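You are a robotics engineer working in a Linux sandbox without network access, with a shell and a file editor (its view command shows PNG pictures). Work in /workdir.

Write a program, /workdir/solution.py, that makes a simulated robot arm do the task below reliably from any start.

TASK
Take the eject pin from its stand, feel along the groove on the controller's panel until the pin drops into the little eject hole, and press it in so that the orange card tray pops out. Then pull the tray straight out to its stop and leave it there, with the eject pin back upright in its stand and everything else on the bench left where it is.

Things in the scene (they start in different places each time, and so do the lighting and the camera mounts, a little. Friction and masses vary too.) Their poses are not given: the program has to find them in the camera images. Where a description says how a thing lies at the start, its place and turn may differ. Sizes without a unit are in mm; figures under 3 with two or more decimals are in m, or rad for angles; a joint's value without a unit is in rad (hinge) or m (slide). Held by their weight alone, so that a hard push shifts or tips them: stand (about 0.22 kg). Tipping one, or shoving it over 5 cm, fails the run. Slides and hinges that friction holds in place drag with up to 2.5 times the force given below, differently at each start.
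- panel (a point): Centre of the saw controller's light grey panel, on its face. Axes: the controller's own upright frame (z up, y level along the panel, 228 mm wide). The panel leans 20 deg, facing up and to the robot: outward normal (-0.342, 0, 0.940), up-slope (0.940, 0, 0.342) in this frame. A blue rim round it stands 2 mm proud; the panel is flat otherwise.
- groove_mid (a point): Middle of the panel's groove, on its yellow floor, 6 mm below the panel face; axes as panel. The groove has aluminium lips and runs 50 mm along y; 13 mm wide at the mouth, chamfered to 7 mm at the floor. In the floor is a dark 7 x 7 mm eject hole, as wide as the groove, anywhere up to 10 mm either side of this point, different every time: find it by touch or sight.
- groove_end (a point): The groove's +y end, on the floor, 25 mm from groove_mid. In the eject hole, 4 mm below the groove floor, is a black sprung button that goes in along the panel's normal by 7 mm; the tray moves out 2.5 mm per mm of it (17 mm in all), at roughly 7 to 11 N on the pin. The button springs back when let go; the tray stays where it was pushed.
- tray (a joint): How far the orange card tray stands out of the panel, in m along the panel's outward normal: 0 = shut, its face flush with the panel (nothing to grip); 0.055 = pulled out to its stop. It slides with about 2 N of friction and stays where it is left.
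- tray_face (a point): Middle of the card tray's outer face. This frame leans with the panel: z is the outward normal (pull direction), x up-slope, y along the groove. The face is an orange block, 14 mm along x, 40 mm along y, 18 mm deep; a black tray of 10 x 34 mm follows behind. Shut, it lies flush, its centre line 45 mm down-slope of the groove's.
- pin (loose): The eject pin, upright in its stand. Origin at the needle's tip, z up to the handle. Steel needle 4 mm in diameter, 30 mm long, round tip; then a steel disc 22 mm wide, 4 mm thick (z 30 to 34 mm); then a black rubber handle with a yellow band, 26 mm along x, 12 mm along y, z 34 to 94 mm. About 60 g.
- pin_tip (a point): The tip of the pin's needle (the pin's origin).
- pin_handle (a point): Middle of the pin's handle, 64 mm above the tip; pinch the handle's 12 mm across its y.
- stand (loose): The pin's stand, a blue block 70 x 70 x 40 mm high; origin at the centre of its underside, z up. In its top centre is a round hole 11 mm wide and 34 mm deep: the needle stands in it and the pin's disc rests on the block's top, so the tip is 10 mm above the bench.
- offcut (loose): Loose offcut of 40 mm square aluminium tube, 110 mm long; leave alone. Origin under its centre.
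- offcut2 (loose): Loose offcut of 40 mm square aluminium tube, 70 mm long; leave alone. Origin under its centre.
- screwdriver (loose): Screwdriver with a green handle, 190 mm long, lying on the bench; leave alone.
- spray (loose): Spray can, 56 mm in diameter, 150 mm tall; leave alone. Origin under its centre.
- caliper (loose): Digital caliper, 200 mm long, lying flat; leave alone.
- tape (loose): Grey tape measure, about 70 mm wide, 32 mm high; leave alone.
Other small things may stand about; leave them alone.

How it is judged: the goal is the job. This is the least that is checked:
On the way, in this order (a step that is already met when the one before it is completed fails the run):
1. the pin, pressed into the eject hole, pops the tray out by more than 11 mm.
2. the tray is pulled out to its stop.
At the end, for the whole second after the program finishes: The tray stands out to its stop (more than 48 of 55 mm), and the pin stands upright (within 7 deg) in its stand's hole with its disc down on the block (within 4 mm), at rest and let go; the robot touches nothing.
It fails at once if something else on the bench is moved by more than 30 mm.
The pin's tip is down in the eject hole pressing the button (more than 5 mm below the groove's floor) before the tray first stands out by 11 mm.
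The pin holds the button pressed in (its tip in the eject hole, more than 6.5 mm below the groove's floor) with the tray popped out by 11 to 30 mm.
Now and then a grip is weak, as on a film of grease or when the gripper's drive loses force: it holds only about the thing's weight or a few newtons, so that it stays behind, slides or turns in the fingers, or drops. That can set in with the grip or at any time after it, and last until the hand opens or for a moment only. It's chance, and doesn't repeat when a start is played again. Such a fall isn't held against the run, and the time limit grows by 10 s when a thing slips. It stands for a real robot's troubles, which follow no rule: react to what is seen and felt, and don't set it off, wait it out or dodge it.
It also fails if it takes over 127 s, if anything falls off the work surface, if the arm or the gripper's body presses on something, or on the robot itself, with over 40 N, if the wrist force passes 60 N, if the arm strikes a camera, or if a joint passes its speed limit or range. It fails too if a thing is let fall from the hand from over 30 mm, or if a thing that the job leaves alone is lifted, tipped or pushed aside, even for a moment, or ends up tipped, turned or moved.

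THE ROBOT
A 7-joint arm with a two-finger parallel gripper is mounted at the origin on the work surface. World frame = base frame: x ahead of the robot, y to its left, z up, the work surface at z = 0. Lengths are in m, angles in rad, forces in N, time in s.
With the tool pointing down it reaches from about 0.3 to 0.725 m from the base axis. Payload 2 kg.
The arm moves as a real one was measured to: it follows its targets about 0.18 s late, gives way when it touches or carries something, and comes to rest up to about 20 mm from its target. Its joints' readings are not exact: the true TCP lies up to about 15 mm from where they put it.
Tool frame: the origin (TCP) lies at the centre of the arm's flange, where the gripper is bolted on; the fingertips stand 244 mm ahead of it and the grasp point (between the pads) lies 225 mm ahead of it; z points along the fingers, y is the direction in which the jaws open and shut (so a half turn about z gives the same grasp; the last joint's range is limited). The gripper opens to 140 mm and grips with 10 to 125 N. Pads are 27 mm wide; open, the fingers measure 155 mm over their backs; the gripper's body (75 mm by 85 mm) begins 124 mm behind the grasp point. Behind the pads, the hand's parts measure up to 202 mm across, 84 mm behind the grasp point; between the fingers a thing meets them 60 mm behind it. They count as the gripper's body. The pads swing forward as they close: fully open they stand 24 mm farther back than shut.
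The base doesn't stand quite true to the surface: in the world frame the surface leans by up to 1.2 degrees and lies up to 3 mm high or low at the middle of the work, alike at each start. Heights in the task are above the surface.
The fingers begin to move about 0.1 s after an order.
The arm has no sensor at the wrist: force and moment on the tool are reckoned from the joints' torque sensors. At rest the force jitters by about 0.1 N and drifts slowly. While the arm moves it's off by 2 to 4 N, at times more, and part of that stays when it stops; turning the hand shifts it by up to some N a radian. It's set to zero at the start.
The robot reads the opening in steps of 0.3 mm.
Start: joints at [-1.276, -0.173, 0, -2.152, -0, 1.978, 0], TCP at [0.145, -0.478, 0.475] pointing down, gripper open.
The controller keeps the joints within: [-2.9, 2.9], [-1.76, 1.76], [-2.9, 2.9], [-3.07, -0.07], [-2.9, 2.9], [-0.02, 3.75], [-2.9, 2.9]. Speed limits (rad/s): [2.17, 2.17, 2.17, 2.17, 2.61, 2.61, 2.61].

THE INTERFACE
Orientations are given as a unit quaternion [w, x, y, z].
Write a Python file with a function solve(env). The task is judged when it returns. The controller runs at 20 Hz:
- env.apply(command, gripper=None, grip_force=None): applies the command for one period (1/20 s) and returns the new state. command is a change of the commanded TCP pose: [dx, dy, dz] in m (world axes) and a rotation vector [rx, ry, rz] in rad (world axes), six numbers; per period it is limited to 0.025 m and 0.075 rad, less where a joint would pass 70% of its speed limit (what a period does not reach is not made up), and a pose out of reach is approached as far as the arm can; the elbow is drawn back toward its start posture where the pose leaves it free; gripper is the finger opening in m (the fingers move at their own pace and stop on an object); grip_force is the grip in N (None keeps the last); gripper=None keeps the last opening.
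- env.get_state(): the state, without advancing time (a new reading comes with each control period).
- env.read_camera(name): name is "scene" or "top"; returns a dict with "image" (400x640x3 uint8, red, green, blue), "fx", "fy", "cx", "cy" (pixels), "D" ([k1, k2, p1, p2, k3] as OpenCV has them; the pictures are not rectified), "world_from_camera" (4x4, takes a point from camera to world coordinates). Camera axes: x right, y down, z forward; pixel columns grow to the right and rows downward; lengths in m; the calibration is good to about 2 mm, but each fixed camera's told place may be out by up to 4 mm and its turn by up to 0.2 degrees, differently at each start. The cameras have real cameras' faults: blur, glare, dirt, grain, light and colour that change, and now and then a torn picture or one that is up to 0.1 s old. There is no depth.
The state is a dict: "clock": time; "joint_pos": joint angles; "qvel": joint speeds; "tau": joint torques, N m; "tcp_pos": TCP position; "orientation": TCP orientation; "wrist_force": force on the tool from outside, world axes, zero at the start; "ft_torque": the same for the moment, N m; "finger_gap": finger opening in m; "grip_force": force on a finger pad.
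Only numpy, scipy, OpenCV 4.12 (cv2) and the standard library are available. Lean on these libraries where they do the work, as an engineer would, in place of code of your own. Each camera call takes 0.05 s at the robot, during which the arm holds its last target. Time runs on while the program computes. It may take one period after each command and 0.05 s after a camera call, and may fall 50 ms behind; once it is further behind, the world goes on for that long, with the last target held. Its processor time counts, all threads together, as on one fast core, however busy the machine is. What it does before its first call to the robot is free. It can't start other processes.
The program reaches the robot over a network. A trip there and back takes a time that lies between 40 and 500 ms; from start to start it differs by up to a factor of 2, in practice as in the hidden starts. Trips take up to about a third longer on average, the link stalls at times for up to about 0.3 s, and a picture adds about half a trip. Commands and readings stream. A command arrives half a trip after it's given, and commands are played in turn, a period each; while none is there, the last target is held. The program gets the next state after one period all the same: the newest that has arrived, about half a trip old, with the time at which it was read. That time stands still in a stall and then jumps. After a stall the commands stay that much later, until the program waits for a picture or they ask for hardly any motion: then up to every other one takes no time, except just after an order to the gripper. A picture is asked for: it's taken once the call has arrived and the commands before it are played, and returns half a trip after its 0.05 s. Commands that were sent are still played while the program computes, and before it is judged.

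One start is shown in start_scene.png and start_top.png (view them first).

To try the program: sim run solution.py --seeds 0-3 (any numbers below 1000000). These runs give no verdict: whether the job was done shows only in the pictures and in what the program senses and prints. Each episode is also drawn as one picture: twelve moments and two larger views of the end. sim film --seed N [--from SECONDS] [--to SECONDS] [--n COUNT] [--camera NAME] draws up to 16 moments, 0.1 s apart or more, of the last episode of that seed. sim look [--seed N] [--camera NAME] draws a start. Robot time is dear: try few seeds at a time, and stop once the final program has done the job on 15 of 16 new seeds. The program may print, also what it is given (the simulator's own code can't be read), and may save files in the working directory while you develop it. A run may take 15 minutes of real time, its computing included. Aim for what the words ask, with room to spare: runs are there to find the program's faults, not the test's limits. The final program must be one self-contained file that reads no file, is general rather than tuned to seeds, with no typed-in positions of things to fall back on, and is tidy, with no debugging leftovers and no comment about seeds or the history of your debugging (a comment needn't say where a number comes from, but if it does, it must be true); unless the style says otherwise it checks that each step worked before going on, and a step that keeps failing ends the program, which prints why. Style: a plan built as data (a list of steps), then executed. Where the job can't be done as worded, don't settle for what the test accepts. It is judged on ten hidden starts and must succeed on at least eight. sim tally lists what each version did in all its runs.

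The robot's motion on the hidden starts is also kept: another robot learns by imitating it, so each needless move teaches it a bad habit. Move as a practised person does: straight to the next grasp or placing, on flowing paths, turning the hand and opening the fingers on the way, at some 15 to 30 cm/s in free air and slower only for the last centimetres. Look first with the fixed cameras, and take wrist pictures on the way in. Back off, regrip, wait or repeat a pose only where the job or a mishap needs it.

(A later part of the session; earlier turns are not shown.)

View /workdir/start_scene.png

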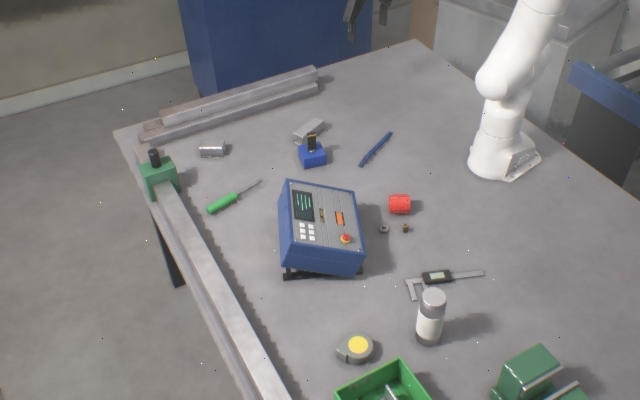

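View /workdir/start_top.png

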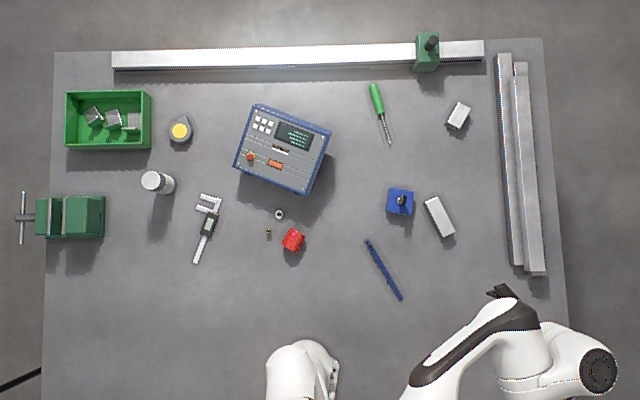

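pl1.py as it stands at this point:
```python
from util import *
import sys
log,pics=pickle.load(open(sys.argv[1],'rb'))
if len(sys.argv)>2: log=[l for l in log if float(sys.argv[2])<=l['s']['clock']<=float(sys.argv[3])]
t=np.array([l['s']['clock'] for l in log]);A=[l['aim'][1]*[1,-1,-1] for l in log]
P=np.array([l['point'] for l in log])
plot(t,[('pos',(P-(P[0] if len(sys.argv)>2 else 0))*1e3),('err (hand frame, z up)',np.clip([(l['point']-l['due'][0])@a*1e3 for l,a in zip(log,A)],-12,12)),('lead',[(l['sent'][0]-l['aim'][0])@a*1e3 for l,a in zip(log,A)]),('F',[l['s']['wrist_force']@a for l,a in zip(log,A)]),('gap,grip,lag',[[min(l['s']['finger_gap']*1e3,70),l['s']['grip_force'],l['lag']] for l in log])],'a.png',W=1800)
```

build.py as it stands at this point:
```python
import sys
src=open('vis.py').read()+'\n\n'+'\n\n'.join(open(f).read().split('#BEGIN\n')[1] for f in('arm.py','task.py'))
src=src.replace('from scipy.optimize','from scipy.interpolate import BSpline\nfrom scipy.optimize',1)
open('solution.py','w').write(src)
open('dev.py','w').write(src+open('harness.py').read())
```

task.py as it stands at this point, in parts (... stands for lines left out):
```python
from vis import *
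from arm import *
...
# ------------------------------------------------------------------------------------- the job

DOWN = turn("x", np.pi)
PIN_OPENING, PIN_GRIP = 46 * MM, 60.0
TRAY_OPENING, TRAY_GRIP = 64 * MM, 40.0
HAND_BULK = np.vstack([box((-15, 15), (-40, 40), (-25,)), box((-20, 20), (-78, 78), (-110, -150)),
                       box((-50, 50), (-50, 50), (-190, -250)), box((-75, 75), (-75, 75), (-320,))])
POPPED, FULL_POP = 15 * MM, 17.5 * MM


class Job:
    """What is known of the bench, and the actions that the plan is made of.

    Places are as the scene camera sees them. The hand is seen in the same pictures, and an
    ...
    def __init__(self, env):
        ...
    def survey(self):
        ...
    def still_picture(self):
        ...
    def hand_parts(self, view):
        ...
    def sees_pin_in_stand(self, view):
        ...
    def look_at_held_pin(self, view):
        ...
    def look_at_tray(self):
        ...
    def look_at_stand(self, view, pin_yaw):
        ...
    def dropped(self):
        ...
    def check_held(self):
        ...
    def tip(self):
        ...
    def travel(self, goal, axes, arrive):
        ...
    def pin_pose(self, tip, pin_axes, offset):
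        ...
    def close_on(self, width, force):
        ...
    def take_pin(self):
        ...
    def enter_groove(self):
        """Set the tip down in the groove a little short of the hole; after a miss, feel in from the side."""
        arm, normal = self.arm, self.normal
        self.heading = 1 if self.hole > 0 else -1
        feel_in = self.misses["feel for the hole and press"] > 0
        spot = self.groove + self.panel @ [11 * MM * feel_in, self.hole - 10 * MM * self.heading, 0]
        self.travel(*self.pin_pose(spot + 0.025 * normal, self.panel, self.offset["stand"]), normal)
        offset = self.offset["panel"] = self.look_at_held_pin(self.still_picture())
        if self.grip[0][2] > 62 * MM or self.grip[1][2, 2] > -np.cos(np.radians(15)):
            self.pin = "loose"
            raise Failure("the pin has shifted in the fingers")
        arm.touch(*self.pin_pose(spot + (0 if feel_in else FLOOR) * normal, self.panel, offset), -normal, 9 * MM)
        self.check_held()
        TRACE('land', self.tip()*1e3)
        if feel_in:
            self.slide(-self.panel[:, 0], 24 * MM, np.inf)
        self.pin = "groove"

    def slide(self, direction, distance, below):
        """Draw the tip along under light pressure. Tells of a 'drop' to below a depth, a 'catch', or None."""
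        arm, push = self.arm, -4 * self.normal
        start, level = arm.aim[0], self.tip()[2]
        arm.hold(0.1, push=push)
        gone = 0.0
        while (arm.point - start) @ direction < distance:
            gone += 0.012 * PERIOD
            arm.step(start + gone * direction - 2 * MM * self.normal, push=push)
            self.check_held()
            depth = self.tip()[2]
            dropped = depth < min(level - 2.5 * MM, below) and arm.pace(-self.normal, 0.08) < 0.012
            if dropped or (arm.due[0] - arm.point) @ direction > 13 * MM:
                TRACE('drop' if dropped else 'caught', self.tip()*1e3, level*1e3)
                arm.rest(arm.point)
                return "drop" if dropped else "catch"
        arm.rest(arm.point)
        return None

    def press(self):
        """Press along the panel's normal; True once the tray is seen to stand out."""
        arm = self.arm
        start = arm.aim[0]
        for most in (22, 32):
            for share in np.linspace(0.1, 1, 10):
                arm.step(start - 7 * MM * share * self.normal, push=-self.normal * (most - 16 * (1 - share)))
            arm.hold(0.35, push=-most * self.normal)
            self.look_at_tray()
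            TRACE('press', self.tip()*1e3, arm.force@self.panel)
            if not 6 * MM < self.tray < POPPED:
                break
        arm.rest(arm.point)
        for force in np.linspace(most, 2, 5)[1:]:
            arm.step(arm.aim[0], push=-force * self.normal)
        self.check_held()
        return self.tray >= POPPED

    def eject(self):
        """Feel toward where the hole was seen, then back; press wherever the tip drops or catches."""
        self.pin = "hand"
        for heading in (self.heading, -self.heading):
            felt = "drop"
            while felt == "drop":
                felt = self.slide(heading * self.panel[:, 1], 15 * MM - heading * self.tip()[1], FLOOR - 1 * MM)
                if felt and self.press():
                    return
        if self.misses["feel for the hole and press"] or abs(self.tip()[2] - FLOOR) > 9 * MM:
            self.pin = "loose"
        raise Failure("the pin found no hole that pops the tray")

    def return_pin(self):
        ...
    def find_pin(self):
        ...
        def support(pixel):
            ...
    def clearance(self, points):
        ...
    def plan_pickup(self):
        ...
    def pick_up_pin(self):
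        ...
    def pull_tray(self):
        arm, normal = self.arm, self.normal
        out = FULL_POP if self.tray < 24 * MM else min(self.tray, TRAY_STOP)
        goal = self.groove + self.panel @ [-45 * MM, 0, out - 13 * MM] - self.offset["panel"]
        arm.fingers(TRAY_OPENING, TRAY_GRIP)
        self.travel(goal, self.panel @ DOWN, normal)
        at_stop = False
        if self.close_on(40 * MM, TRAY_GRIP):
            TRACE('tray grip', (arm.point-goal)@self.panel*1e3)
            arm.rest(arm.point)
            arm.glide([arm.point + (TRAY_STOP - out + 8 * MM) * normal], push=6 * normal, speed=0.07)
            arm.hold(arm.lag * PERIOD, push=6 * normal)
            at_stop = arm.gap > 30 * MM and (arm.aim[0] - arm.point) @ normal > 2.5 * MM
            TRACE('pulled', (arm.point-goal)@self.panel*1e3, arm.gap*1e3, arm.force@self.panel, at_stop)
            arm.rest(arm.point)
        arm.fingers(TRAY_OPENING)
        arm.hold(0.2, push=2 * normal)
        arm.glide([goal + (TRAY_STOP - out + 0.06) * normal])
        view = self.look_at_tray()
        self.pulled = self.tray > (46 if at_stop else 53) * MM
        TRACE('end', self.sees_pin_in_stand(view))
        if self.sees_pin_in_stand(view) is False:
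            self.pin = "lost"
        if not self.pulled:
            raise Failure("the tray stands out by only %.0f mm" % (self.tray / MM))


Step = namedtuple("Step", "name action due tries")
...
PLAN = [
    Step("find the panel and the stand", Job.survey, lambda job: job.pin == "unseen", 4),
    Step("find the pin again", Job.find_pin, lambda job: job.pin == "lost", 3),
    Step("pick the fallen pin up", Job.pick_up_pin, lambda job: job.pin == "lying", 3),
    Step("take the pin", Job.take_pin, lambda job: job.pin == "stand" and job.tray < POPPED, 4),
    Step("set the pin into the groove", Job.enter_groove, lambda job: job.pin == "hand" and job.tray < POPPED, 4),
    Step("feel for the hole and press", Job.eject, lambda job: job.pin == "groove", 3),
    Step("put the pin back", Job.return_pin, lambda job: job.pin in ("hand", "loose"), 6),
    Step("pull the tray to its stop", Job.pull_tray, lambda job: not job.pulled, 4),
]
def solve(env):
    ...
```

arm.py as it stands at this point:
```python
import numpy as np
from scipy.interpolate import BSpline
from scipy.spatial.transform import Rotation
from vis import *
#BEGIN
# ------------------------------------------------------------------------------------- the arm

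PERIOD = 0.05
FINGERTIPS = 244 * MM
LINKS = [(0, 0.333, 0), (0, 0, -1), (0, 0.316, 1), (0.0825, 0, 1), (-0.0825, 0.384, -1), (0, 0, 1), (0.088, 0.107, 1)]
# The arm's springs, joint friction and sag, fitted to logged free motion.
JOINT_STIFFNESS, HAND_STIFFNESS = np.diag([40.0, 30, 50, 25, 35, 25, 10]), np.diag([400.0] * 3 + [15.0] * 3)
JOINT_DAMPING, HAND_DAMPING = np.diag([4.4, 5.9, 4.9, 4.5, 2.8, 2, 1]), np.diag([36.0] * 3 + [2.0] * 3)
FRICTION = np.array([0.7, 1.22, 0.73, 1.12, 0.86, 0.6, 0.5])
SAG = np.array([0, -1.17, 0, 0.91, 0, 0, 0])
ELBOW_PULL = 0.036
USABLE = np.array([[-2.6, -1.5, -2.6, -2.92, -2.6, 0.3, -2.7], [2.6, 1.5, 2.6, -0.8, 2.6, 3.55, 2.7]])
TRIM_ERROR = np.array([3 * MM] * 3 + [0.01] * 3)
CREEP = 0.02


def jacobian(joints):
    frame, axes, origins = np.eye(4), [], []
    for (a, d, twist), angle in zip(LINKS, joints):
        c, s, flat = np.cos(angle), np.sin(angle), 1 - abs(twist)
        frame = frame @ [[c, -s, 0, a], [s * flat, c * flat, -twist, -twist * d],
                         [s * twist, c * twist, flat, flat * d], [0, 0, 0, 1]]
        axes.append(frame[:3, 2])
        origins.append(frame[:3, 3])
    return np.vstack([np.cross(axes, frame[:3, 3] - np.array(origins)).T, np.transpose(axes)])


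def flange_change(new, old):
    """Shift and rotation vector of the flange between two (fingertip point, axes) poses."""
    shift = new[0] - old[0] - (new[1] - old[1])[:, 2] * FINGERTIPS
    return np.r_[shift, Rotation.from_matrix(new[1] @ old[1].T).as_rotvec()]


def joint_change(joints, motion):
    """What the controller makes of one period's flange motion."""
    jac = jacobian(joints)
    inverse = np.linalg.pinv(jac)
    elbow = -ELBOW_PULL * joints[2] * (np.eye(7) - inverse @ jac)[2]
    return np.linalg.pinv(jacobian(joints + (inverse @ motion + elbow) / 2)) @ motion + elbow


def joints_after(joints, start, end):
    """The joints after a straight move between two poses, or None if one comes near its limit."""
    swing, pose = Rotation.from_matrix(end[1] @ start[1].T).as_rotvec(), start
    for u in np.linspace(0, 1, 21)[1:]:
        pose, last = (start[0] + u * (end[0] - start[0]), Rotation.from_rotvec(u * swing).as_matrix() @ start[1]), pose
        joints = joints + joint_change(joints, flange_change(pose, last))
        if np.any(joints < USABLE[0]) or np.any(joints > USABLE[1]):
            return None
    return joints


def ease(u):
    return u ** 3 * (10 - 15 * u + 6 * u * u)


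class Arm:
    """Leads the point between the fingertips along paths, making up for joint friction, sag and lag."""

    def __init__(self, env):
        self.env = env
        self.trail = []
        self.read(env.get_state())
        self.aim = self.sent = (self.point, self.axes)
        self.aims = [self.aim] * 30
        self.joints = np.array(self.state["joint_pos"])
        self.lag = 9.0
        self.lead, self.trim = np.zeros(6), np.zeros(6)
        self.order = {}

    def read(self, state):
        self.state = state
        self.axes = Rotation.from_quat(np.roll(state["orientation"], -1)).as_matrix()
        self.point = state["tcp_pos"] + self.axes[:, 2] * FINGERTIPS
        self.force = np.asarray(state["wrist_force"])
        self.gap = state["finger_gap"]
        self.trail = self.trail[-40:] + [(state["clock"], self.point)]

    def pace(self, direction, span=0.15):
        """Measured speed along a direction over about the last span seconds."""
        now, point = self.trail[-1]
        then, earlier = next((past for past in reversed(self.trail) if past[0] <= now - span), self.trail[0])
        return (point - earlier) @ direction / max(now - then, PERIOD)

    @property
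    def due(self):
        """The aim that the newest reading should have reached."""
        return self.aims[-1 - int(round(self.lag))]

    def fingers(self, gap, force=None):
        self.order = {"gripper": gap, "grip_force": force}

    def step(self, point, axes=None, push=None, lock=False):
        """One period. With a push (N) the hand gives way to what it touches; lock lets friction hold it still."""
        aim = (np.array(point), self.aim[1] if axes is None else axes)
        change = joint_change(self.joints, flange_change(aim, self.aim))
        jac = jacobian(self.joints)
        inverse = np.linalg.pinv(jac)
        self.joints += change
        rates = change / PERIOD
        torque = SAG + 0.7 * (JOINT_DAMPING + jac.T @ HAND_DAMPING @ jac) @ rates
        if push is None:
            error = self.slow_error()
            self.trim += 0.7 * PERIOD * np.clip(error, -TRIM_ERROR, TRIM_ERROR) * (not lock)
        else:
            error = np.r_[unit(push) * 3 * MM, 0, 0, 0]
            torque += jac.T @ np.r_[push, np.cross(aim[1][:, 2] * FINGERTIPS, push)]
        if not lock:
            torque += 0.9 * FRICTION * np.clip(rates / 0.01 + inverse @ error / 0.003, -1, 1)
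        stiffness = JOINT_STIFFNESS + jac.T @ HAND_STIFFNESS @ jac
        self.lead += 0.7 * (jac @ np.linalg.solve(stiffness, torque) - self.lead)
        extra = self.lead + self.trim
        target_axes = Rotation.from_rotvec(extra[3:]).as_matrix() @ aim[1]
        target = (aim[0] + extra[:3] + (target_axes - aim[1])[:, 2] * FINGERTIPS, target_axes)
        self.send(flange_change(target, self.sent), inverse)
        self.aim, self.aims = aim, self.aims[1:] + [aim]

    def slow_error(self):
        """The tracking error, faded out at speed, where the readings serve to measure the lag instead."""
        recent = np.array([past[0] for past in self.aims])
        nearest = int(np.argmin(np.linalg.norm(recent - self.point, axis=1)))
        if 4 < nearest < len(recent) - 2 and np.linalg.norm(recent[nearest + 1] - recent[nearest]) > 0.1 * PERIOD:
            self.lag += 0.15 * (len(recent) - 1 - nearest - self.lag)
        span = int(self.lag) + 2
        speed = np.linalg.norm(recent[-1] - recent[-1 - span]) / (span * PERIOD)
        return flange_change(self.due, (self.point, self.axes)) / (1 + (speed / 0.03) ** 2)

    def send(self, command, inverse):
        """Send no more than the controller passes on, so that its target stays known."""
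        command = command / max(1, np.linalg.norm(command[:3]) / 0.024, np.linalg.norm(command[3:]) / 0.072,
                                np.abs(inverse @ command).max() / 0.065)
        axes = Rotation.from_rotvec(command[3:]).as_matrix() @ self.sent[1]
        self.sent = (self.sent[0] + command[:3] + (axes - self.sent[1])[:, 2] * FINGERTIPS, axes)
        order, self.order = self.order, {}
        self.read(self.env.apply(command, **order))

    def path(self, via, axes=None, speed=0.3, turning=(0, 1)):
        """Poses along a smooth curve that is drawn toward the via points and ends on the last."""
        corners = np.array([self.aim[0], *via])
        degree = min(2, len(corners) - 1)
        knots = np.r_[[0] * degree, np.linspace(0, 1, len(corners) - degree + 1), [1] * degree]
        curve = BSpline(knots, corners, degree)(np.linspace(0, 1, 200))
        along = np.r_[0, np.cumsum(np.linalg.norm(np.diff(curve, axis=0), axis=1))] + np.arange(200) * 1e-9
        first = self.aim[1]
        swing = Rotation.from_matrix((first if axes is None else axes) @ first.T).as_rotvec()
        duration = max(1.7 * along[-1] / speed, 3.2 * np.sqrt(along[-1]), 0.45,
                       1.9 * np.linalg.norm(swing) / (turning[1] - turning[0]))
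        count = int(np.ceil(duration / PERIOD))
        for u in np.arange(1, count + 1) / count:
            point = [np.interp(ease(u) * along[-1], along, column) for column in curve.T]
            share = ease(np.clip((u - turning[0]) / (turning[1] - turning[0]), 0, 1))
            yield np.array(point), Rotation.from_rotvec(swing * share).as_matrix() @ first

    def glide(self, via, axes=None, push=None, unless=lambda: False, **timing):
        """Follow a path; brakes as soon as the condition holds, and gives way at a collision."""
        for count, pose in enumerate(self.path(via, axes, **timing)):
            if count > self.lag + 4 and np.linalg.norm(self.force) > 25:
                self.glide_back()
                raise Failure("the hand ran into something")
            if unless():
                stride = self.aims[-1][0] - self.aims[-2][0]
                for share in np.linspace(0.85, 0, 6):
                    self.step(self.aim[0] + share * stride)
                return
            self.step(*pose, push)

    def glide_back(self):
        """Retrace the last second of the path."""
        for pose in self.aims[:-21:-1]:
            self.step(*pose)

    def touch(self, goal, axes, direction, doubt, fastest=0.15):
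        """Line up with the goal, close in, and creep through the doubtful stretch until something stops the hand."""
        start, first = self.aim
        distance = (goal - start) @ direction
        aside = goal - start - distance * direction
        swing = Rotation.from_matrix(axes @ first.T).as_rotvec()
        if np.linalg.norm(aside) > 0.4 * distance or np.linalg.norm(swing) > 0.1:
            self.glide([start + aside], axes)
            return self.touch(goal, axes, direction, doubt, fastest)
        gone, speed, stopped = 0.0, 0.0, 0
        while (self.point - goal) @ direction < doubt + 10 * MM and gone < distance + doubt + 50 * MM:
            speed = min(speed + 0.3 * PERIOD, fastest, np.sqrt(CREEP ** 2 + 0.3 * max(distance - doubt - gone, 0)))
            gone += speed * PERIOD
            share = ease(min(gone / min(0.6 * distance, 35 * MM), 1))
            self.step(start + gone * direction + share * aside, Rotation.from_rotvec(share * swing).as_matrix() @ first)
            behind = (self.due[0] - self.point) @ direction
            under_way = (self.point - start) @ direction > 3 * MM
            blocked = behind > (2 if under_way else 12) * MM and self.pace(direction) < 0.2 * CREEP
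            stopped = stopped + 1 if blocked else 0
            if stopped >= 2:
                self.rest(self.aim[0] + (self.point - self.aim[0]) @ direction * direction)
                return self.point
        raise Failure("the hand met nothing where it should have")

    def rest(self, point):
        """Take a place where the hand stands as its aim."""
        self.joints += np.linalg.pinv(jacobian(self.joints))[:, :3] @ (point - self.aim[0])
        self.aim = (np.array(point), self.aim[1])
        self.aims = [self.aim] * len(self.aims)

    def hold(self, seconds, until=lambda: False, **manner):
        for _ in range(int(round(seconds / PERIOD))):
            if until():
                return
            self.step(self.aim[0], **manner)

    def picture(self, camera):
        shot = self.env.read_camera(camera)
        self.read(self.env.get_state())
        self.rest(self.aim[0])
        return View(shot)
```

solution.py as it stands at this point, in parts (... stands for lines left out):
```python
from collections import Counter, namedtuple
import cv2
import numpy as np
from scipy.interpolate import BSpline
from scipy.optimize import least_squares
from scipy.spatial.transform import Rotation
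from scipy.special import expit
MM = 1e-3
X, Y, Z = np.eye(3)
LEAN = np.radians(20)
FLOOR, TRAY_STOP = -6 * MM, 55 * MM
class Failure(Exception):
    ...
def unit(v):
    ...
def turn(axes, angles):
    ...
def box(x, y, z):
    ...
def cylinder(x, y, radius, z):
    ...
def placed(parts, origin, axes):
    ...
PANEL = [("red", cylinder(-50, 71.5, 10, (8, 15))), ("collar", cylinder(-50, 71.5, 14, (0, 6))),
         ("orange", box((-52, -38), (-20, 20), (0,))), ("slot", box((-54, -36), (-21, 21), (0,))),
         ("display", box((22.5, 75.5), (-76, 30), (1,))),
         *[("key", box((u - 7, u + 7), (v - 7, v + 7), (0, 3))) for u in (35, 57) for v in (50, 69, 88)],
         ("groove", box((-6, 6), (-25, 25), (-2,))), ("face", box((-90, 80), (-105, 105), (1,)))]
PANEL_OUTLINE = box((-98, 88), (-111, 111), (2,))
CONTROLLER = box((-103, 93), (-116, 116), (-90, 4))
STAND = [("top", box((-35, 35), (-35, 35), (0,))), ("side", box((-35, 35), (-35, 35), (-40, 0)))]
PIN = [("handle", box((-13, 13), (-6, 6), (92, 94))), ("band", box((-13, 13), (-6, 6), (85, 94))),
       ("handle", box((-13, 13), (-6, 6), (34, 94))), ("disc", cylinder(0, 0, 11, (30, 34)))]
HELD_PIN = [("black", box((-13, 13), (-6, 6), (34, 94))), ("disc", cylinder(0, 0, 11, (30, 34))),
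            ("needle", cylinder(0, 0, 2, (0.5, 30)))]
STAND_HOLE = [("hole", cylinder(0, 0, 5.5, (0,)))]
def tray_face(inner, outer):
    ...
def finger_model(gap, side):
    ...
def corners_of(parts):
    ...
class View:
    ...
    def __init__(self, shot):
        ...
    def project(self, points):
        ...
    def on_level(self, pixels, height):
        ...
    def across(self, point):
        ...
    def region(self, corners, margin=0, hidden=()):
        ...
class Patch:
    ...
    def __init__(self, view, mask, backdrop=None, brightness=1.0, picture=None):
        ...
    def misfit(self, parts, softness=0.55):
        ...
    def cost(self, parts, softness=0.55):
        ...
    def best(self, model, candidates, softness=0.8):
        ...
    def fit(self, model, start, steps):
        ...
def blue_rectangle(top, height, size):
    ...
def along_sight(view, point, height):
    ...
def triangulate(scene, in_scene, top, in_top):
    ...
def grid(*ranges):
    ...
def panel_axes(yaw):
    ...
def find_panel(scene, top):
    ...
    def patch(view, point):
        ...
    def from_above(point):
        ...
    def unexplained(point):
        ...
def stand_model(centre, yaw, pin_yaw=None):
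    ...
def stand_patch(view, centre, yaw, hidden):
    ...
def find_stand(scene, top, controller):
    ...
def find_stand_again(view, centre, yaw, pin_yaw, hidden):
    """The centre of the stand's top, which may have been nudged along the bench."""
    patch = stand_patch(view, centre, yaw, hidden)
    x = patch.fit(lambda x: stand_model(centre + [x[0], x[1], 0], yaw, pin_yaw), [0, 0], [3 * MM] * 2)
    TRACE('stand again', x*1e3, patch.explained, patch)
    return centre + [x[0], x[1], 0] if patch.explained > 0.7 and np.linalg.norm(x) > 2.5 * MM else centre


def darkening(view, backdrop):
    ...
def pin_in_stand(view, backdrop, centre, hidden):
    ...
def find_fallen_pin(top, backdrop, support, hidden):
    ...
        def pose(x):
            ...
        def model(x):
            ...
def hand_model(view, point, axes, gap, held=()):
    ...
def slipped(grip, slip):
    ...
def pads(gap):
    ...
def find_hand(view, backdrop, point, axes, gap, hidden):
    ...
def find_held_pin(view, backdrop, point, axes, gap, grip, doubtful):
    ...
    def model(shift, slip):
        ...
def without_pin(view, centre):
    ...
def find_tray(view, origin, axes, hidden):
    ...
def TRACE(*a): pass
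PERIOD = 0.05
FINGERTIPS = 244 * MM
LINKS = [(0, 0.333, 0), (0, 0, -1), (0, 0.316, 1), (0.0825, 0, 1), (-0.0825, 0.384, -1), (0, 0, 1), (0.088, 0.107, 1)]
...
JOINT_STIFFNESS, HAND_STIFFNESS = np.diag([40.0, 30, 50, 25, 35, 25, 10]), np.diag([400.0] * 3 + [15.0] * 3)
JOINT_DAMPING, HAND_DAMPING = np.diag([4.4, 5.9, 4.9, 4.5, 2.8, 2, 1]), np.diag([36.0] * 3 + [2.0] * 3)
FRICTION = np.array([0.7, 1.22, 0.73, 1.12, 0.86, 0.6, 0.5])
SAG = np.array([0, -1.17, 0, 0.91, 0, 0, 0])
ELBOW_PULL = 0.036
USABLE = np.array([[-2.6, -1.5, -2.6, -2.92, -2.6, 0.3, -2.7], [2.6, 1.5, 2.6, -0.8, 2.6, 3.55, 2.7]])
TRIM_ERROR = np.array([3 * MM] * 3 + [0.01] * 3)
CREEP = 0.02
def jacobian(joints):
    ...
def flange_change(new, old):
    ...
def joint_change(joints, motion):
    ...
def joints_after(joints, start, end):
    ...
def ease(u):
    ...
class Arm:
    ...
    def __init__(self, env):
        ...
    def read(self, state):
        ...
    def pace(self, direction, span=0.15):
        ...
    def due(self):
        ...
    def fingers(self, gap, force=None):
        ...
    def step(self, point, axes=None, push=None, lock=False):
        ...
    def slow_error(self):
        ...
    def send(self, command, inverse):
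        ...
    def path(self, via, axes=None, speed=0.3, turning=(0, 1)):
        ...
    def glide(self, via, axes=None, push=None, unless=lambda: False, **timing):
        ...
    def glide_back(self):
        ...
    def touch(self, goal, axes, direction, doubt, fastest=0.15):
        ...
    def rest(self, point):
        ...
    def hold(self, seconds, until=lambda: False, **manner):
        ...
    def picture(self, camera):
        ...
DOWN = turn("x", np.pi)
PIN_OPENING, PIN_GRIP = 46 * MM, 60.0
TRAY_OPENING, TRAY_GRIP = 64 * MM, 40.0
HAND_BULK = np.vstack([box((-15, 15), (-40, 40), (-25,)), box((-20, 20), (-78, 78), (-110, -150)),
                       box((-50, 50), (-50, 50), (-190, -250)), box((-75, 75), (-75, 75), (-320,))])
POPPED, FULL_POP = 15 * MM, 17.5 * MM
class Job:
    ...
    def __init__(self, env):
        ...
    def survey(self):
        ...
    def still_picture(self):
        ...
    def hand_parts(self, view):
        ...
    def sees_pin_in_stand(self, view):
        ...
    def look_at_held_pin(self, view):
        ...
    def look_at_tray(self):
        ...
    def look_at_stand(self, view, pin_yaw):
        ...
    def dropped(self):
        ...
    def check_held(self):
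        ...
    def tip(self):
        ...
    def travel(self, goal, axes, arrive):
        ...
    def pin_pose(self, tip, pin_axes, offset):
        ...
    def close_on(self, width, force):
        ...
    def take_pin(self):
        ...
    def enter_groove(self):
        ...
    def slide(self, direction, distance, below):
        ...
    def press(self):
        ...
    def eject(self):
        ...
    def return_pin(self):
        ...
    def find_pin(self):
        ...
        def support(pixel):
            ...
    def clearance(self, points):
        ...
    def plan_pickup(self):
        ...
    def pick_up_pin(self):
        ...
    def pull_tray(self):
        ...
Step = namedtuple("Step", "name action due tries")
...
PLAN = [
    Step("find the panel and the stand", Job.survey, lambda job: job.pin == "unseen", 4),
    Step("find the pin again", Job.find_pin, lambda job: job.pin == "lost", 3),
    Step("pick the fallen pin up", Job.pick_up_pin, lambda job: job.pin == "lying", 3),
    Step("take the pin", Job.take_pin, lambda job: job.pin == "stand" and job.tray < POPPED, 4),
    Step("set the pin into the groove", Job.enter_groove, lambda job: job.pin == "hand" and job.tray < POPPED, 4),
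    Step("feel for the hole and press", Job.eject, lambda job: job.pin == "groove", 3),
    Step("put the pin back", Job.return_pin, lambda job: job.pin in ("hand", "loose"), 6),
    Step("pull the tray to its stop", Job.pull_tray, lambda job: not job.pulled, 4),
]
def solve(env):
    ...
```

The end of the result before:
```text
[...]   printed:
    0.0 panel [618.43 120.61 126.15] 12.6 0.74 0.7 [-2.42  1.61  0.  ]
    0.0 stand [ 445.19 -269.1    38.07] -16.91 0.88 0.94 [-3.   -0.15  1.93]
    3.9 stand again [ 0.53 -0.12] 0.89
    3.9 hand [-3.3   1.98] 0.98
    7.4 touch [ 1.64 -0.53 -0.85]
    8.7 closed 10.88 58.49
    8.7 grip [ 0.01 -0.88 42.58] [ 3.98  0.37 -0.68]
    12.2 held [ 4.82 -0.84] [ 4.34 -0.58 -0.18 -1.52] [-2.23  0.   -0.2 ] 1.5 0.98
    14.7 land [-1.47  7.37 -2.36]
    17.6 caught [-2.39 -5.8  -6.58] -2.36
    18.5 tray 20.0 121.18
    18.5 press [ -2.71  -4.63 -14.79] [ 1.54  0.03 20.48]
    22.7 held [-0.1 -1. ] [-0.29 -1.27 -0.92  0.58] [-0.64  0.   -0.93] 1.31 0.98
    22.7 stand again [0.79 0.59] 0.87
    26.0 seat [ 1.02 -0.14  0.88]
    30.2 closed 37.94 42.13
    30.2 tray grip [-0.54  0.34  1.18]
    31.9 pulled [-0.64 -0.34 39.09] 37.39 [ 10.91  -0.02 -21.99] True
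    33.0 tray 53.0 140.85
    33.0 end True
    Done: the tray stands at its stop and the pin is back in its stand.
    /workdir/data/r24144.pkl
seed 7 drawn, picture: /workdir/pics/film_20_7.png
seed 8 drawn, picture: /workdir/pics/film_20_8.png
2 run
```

```bash
cd /workdir; python3 pl1.py data/r24144.pkl
```

View /workdir/a.png

View /workdir/pics/film_20_8.png

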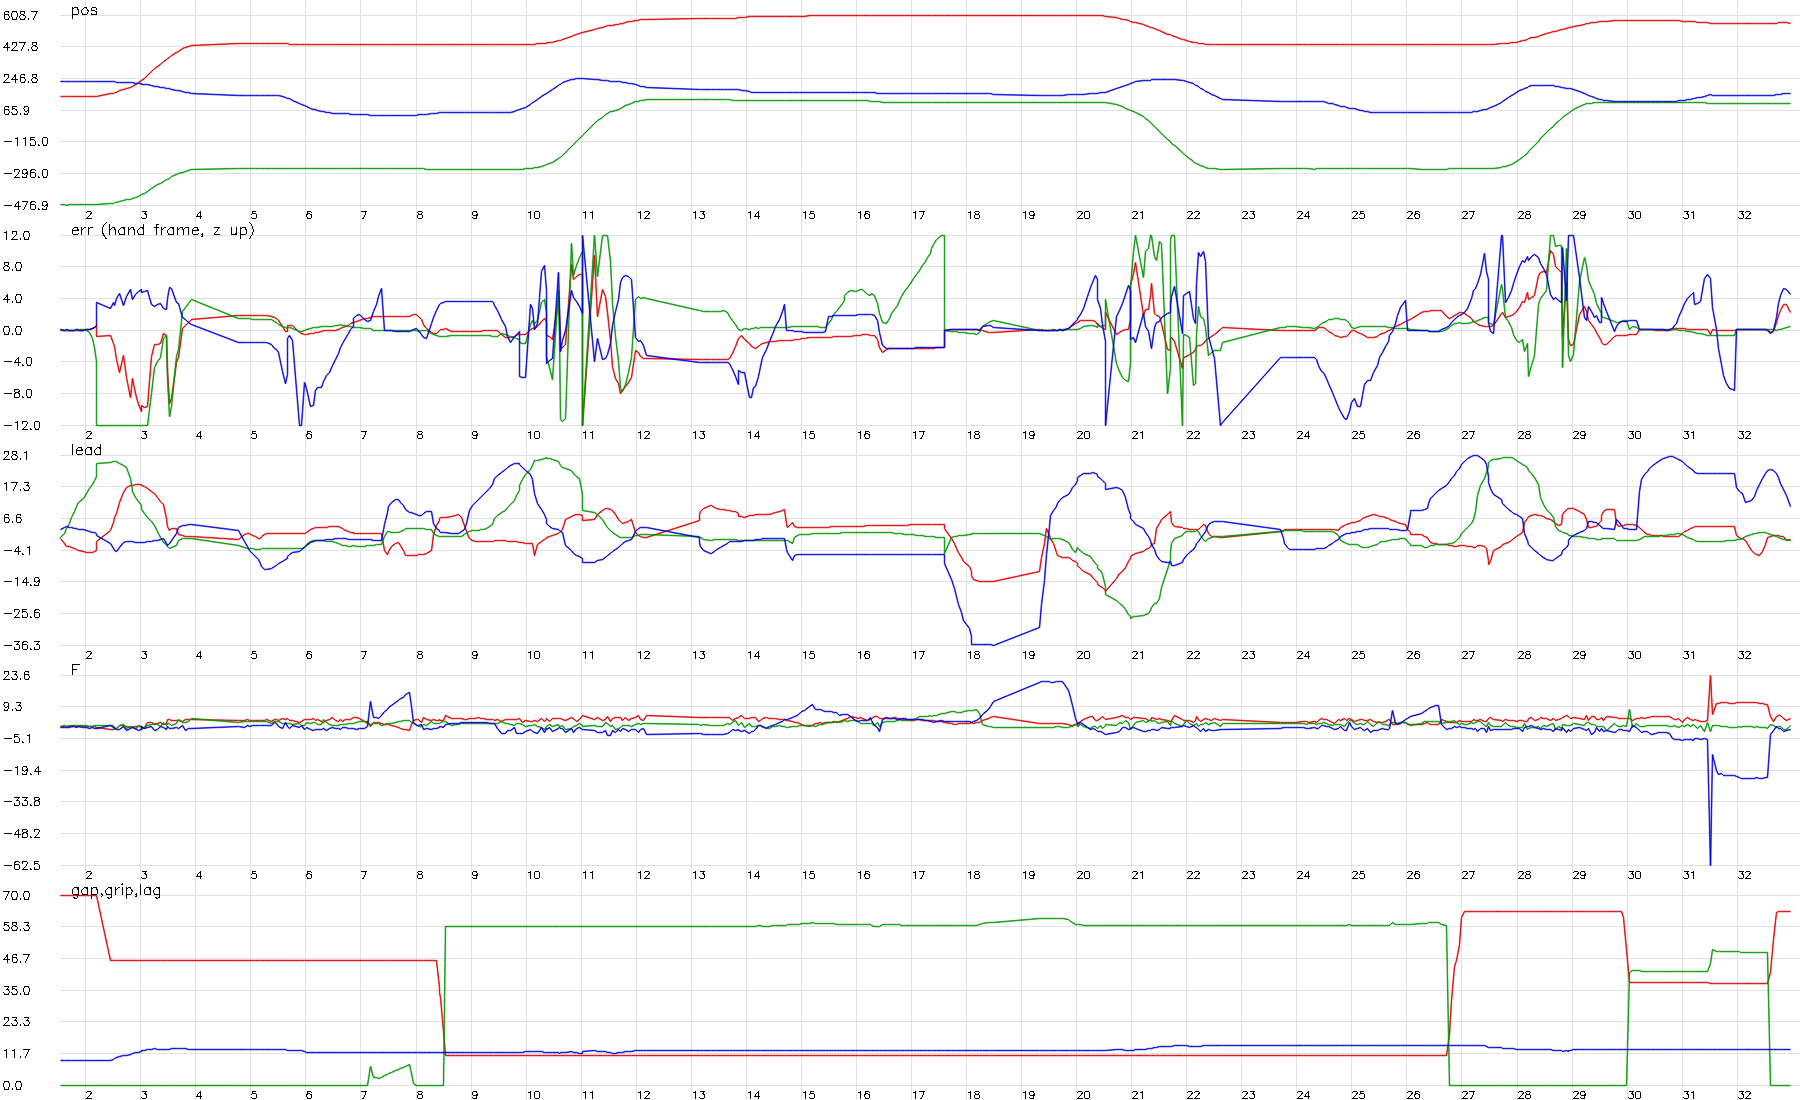

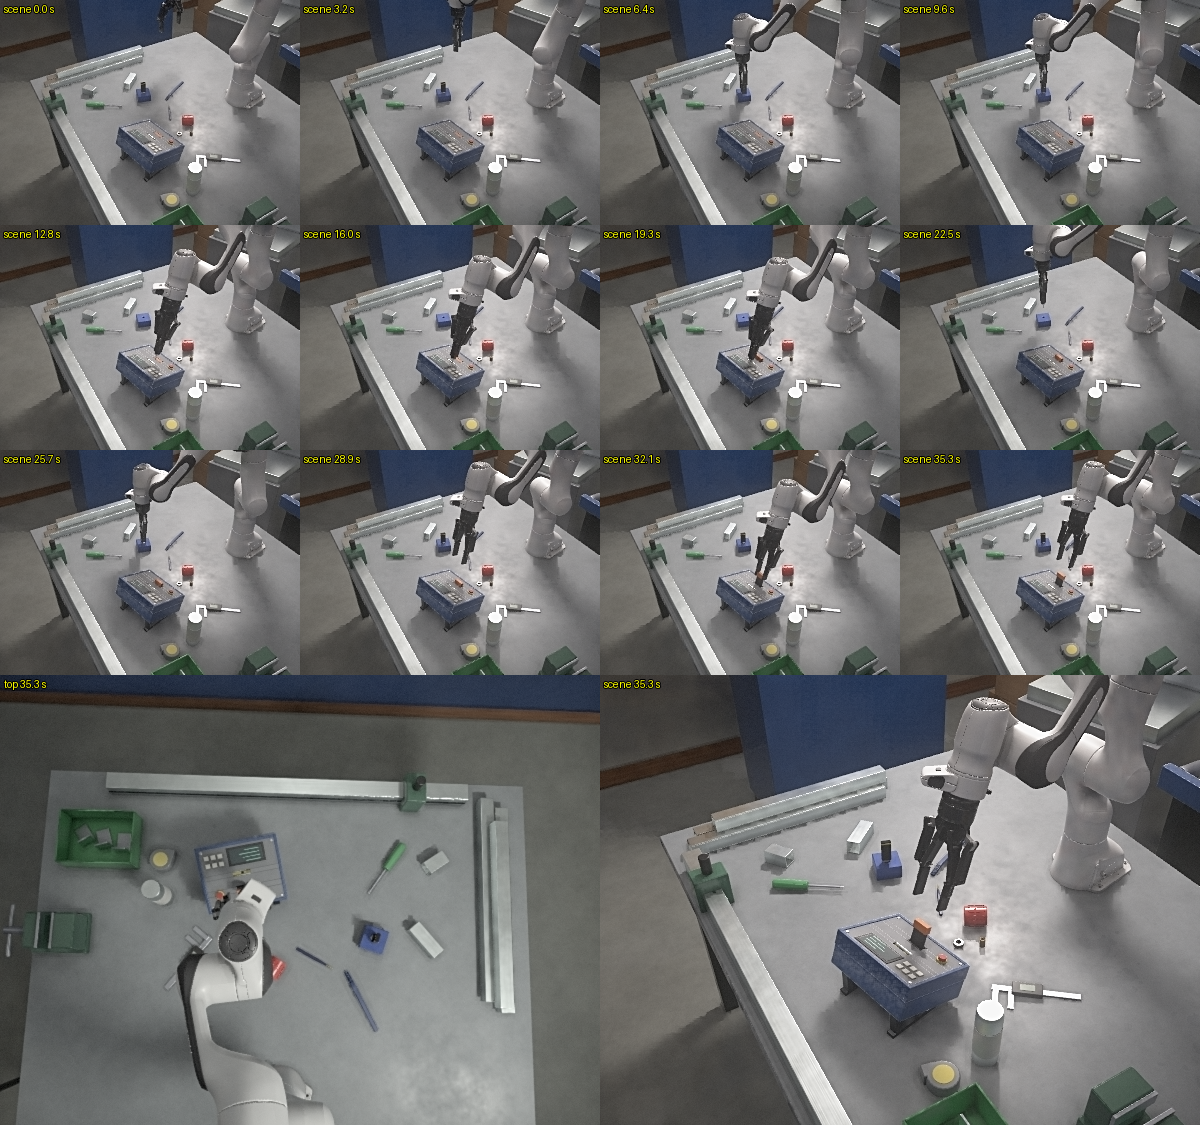

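```bash
cd /workdir; python3 - <<'E'
s=open('task.py').read()
a=s.index("    def slide(");b=s.index("    def press(")
s=s[:a]+'''    def slide(self, direction, distance):
        """Draw the tip along under light pressure. Tells of a "drop", a "catch", or None."""
        arm, push = self.arm, -4 * self.normal
        start, first, gone, felt = arm.aim[0], arm.point, 0.0, None
        level = self.tip()[2]
        while not felt and (arm.point - start) @ direction < distance:
            gone += SLIDE * PERIOD
            arm.step(start + gone * direction - 2 * MM * self.normal, push=push)
            self.check_held()
            if (arm.point - first) @ direction < 2 * MM:
                level = self.tip()[2]
            if self.tip()[2] < level - 2.5 * MM and arm.pace(-self.normal, 0.08) < SLIDE:
                felt = "drop"
            elif (arm.due[0] - arm.point) @ direction > 13 * MM:
                felt = "catch"
        TRACE(felt, self.tip()*1e3, level*1e3)
        arm.rest(arm.point)
        return felt

'''+s[b:]
s=s.replace(", 24 * MM, np.inf)",", 24 * MM)").replace(", FLOOR - 1 * MM)",")").replace("POPPED, FULL_POP","SLIDE = 0.012\nPOPPED, FULL_POP",1)
a=s.index("            arm.rest(arm.point)\n            arm.glide([arm.point + (TRAY_STOP");b=s.index("            at_stop = arm.gap")
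s=s[:a]+'''            arm.rest(arm.point)
            start = arm.point
            for gone in approach(TRAY_STOP - out - 14 * MM, TRAY_STOP - out + 9 * MM, 0.07):
                arm.step(start + gone * normal, push=4 * normal)
            arm.hold(arm.lag * PERIOD, push=4 * normal)
'''+s[b:]
s=s.replace("@ normal > 2.5 * MM","@ normal > 4 * MM")
open('task.py','w').write(s)
s=open('arm.py').read()
s=s.replace('''class Arm:''','''def approach(brisk, total, fastest):
    """Distance gone after each period: briskly over a first stretch, then at a creep."""
    gone = speed = 0.0
    while gone < total:
        speed = min(speed + 0.3 * PERIOD, fastest, np.sqrt(CREEP ** 2 + 0.3 * max(brisk - gone, 0)))
        gone += speed * PERIOD
        yield gone


class Arm:''')
a=s.index("        gone, speed, stopped = 0.0");b=s.index("            share = ease(min(gone")
s=s[:a]+'''        stopped = 0
        for gone in approach(distance - doubt, distance + doubt + 30 * MM, fastest):
'''+s[b:]
open('arm.py','w').write(s)
E
python3 build.py; sim run dev.py --seeds 10-15 | grep -v -e drawn -e "stand again" -e "0.0 stand"
```

```text
seed 10: ran (31.32 s, 0.67 s of it while the program computed)
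  peaks (forces smoothed over 0.04 s; joint_speed as a share of its limit): {'wrist_N': 22.93, 'joint_speed': 0.41}
  printed:
    0.0 panel [611.51 -22.09 125.68] -12.13 0.75 0.85 [ 0.19 -0.16  0.  ]
    3.9 hand [-0.58  6.63] 0.98
    7.1 touch [ 1.16 -0.39 -1.5 ]
    8.5 closed 10.88 58.26
    8.5 grip [-0.45 -0.68 40.87] [ 3.09  4.94 -3.76]
    11.0 held [ 2.61 -1.92] [ 1.64 -0.01 -3.04 -2.29] [-2.42  0.   -3.1 ] 2.63 0.98
    13.7 land [-0.12  2.23 -6.01]
    15.8 drop [ -0.32 -10.59 -10.17] -6.36
    16.6 tray 19.0 177.54
    16.6 press [ -0.78 -10.04 -18.54] [-1.78 -1.49 23.94]
    19.7 held [0.64 0.29] [ 0.36 -0.79  0.52 -0.59] [-1.41  0.    0.51] 0.61 0.98
    22.6 seat [ 0.32  0.25 -0.18]
    25.9 closed 37.94 41.39
    25.9 tray grip [-1.33  0.3  -1.59]
    27.9 pulled [-1.11 -0.46 35.86] 37.67 [  6.9    0.97 -19.48] True
    29.0 tray 52.0 157.88
    29.0 end True
    Done: the tray stands at its stop and the pin is back in its stand.
    /workdir/data/r88358.pkl
seed 11: ran (6.02 s, 0.56 s of it while the program computed)
  peaks (forces smoothed over 0.04 s; joint_speed as a share of its limit): {'wrist_N': 0.05, 'joint_speed': 0.0}
  printed:
    0.0 panel [602.42  78.63  67.69] -19.25 0.39 0.46 [-2.68  0.99  0.  ]
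    find the panel and the stand: the two pictures do not show the panel clearly
    find the panel and the stand: no blue outline of 185 x 228 mm is in sight
    find the panel and the stand: no blue outline of 185 x 228 mm is in sight
    0.0 panel [602.78  79.6   68.99] -19.27 0.38 0.46 [-2.79  0.44  0.  ]
    find the panel and the stand: the two pictures do not show the panel clearly
    Stopped: 'find the panel and the stand' failed 4 times.
    /workdir/data/r28092.pkl
seed 12: ran (36.4 s, 0.75 s of it while the program computed)
  peaks (forces smoothed over 0.04 s; joint_speed as a share of its limit): {'wrist_N': 23.89, 'joint_speed': 0.42}
  printed:
    0.0 panel [616.9  163.67 131.35] -9.57 0.83 0.74 [-1.08  0.58  0.  ]
    4.6 hand [0.82 4.3 ] 0.97
    8.2 touch [ 0.98 -0.41 -3.35]
    9.6 closed 10.88 58.26
    9.6 grip [ 0.18 -0.3  40.9 ] [ 2.    6.2  -0.01]
    12.8 held [ 3.9  -1.66] [ 2.63 -0.75 -2.41 -2.49] [-3.36  0.   -2.45] 2.07 0.98
    15.7 land [ 0.19  3.4  -6.01]
    18.1 drop [  1.01  -9.39 -10.44] -6.37
    18.8 tray 16.0 152.3
    18.8 press [  0.76  -8.84 -18.55] [-3.14 -0.36 24.89]
    22.9 held [-0.42  0.46] [-0.82 -2.1   2.55  0.39] [-1.69  0.    2.55] 0.94 0.98
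    26.2 seat [ 1.72  0.18 -0.26]
    30.4 closed 37.67 42.39
    30.4 tray grip [-1.19 -0.66  1.65]
    32.8 pulled [-0.92 -1.27 39.45] 37.39 [  3.81   2.97 -16.15] True
    33.8 tray 53.0 124.1
    33.8 end True
    Done: the tray stands at its stop and the pin is back in its stand.
    /workdir/data/r88732.pkl
seed 13: ran (34.29 s, 0.71 s of it while the program computed)
  peaks (forces smoothed over 0.04 s; joint_speed as a share of its limit): {'wrist_N': 23.0, 'joint_speed': 0.57}
  printed:
    0.0 panel [635.47  75.7  133.95] -10.23 0.85 0.9 [ 2.28 -1.74  0.  ]
    4.9 hand [3.12 2.67] 0.97
    8.6 touch [ 0.31 -0.45 -5.77]
    10.0 closed 10.88 58.23
    10.0 grip [ 0.06  0.58 39.29] [0.86 8.73 3.55]
    12.7 held [ 1.57 -1.67] [ 0.93 -2.73 -3.14  5.29] [ 2.67  0.   -3.4 ] 2.14 0.98
    15.5 land [ 0.62 -1.01 -6.55]
    17.0 drop [  1.01   9.48 -10.56] -6.58
    17.9 tray 18.0 177.31
    17.9 press [  1.02   8.99 -18.93] [-1.07 -1.56 22.58]
    21.4 held [-0.52  0.07] [-0.63 -1.59  2.05 -0.31] [-1.91  0.    2.05] 0.23 0.98
    24.8 seat [-0.03  0.6   0.06]
    28.5 closed 37.94 41.78
    28.5 tray grip [-1.96  0.03 -2.18]
    30.9 pulled [-1.71 -0.53 35.34] 37.67 [  6.5    1.46 -17.51] True
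    31.9 tray 53.0 173.2
    31.9 end True
    Done: the tray stands at its stop and the pin is back in its stand.
    /workdir/data/r54985.pkl
seed 14: ran (34.16 s, 0.68 s of it while the program computed)
  peaks (forces smoothed over 0.04 s; joint_speed as a share of its limit): {'wrist_N': 23.65, 'joint_speed': 0.34}
  printed:
    0.0 panel [689.2   23.56 126.71] 5.69 0.62 0.75 [-1.19  0.47  0.  ]
    4.4 hand [0.67 8.69] 0.94
    7.7 touch [ 0.74 -0.38 -1.08]
    9.0 closed 10.88 58.33
    9.0 grip [-0.7  -0.41 40.  ] [ 2.24  6.24 -5.77]
    11.7 held [ 4.41 -0.6 ] [ 4.63  1.89 -0.97  1.38] [ 3.31  0.   -0.97] 1.35 0.96
    14.7 land [-2.99 -8.48 -9.32]
    16.9 drop [ -3.01  -0.15 -13.35] -9.54
    17.8 tray 18.0 171.59
    17.8 press [ -3.58  -0.5  -21.64] [-1.75 -0.27 21.49]
    21.4 held [0.76 0.35] [ 0.92 -0.03  0.73  3.04] [3.11 0.   0.68] 1.13 0.96
    24.9 seat [ 0.89 -1.58 -0.25]
    28.4 closed 37.39 44.45
    28.4 tray grip [-0.99 -1.99 -1.61]
    30.8 pulled [-1.16 -2.79 36.36] 37.39 [  5.1    0.04 -16.27] True
    31.8 tray 54.0 173.33
    31.8 end None
    Done: the tray stands at its stop and the pin is back in its stand.
    /workdir/data/r69040.pkl
seed 15: ran (124.54 s, 2.37 s of it while the program computed)
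  peaks (forces smoothed over 0.04 s; joint_speed as a share of its limit): {'wrist_N': 38.09, 'joint_speed': 0.53}
  printed:
    0.0 panel [694.3  131.58 130.22] -9.68 0.77 0.7 [ 0.39 -0.49  0.  ]
    4.6 hand [4.34 6.22] 0.96
    7.3 touch [-0.06  0.14  6.74]
    8.6 closed 10.32 58.45
    8.6 grip [-0.52 -1.36 42.17] [ -6.07  -1.21 -11.45]
    11.9 held [ 6.46 -1.85] [ 4.92 -8.95  8.7  -2.27] [-11.39   0.     8.63] 5.2 0.97
    15.2 land [ -1.77   2.26 -10.76]
    16.9 drop [ -6.4   -7.11 -16.73] -11.18
    17.8 tray 0.0 117.81
    17.8 press [ -7.21  -9.09 -18.03] [-3.24 -1.19 26.78]
    20.7 None [ -7.22 -15.72 -17.66] -17.03
    22.5 catch [ -6.81 -15.84 -20.55] -20.55
    23.4 tray 16.0 97.63
    23.4 press [ -7.18 -17.36 -29.21] [-2.92 -1.9  23.42]
    27.2 held [0.53 0.9 ] [ 0.62  0.59 -1.69  0.01] [ 0.6   0.   -1.68] 0.3 0.97
    29.4 seat [ 0.53  1.88 18.97]
    put the pin back: the needle missed the stand's hole
    30.4 held [-0.11 -0.79] [-0.17  0.57 -2.91  0.01] [ 0.57  0.   -2.91] 0.79 0.98
    32.7 seat [ 0.67  0.03 22.22]
    put the pin back: the needle missed the stand's hole
    33.7 held [-0.2   0.53] [-0.15 -0.29  0.5   0.55] [0.35 0.   0.61] 0.04 0.98
    35.9 seat [ 1.08  0.6  21.87]
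    put the pin back: the needle missed the stand's hole
    36.9 held [-0.28  0.02] [-0.28  0.32 -0.47 -0.54] [-0.31  0.   -0.57] 0.06 0.98
    39.2 seat [ 0.38 -0.8  22.28]
    put the pin back: the needle missed the stand's hole
    40.2 held [-0.21  0.14] [-0.2  -0.06  0.21  0.11] [0.07 0.   0.23] 0.01 0.97
    42.4 seat [ 0.86 -0.76 21.91]
    put the pin back: the needle missed the stand's hole
    43.4 held [-0.31  0.28] [-0.31  0.36  0.05 -0.7 ] [-0.47  0.   -0.09] 0.02 0.98
    46.5 seat [-0.04 -1.52 -6.13]
    50.4 closed 16.74 0.0
    51.6 tray 10.0 125.92
    51.6 end None
    pull the tray to its stop: the tray stands out by only 10 mm
    54.6 hand [0.77 0.58] 0.97
    58.0 touch [ 0.45 -0.32 -8.46]
    59.2 closed 10.88 58.22
    59.2 grip [-0.65  1.12 40.01] [-1.78  7.85 -3.41]
    62.5 held [3.45 0.13] [ 3.51  0.3  -0.79  0.  ] [ 0.3   0.   -0.78] 0.04 0.96
    65.0 land [-0.66  1.98 -9.57]
    66.7 catch [ -0.87   1.02 -10.02] -10.02
    67.6 tray 10.0 101.11
    67.6 press [ -1.4   -2.51 -11.04] [-5.24 -2.61 28.17]
    69.0 tray 10.0 98.96
    69.0 press [ -1.65  -2.76 -11.61] [-4.8  -2.61 38.92]
    72.2 None [-0.58 15.83 -9.64] -9.78
    feel for the hole and press: the pin found no hole that pops the tray
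    73.1 held [ 3.06 -0.77] [ 2.86  1.14 -1.94 -0.73] [ 0.38  0.   -1.95] 0.31 0.96
    75.6 land [10.29  3.85 -2.79]
    77.4 catch [ 9.2   4.54 -3.21] -3.21
    79.4 catch [-0.09  0.2  -9.31] -8.86
    80.3 tray 10.0 103.95
    80.3 press [ -0.96  -3.26 -10.55] [-3.62 -2.05 29.96]
    81.8 tray 10.0 100.72
    81.8 press [ -1.22  -3.49 -11.14] [-5.9  -2.75 40.32]
    85.0 None [-0.21 15.07 -9.18] -9.32
    feel for the hole and press: the pin found no hole that pops the tray
    88.2 held [-0.6   1.75] [-0.34  1.25  0.65  0.35] [1.61 0.   0.66] 0.59 0.97
    91.0 seat [ 1.3   0.17 -0.88]
    92.7 hand [-0.96 -0.89] 0.97
    95.9 touch [ 0.25 -0.69  0.56]
    97.1 closed 10.88 58.21
    97.1 grip [-1.16  0.29 40.78] [-1.49  6.35 -3.32]
    100.4 held [ 5.14 -0.18] [ 4.68 -0.57 -0.04 -2.5 ] [-3.19  0.   -0.14] 0.71 0.97
    102.9 land [10.16  2.08 -2.97]
    104.9 drop [-3.25  0.   -8.93] -3.08
    107.2 drop [ -3.2  -12.67 -14.03] -9.39
    108.0 tray 16.0 75.07
    108.0 press [ -3.9  -12.28 -21.52] [-3.26 -1.27 23.06]
    111.8 held [0.44 0.81] [ 0.35  0.03  1.21 -2.11] [-2.18  0.    1.12] 0.22 0.98
    114.8 seat [ 1.39  0.78 -0.85]
    118.9 closed 37.39 43.97
    118.9 tray grip [-0.3  -2.39 -0.08]
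    121.2 pulled [ 0.02 -2.91 38.07] 37.39 [  3.17   2.34 -12.28] True
    122.2 tray 53.0 102.67
    122.2 end None
    Done: the tray stands at its stop and the pin is back in its stand.
    /workdir/data/r55582.pkl
6 run
```

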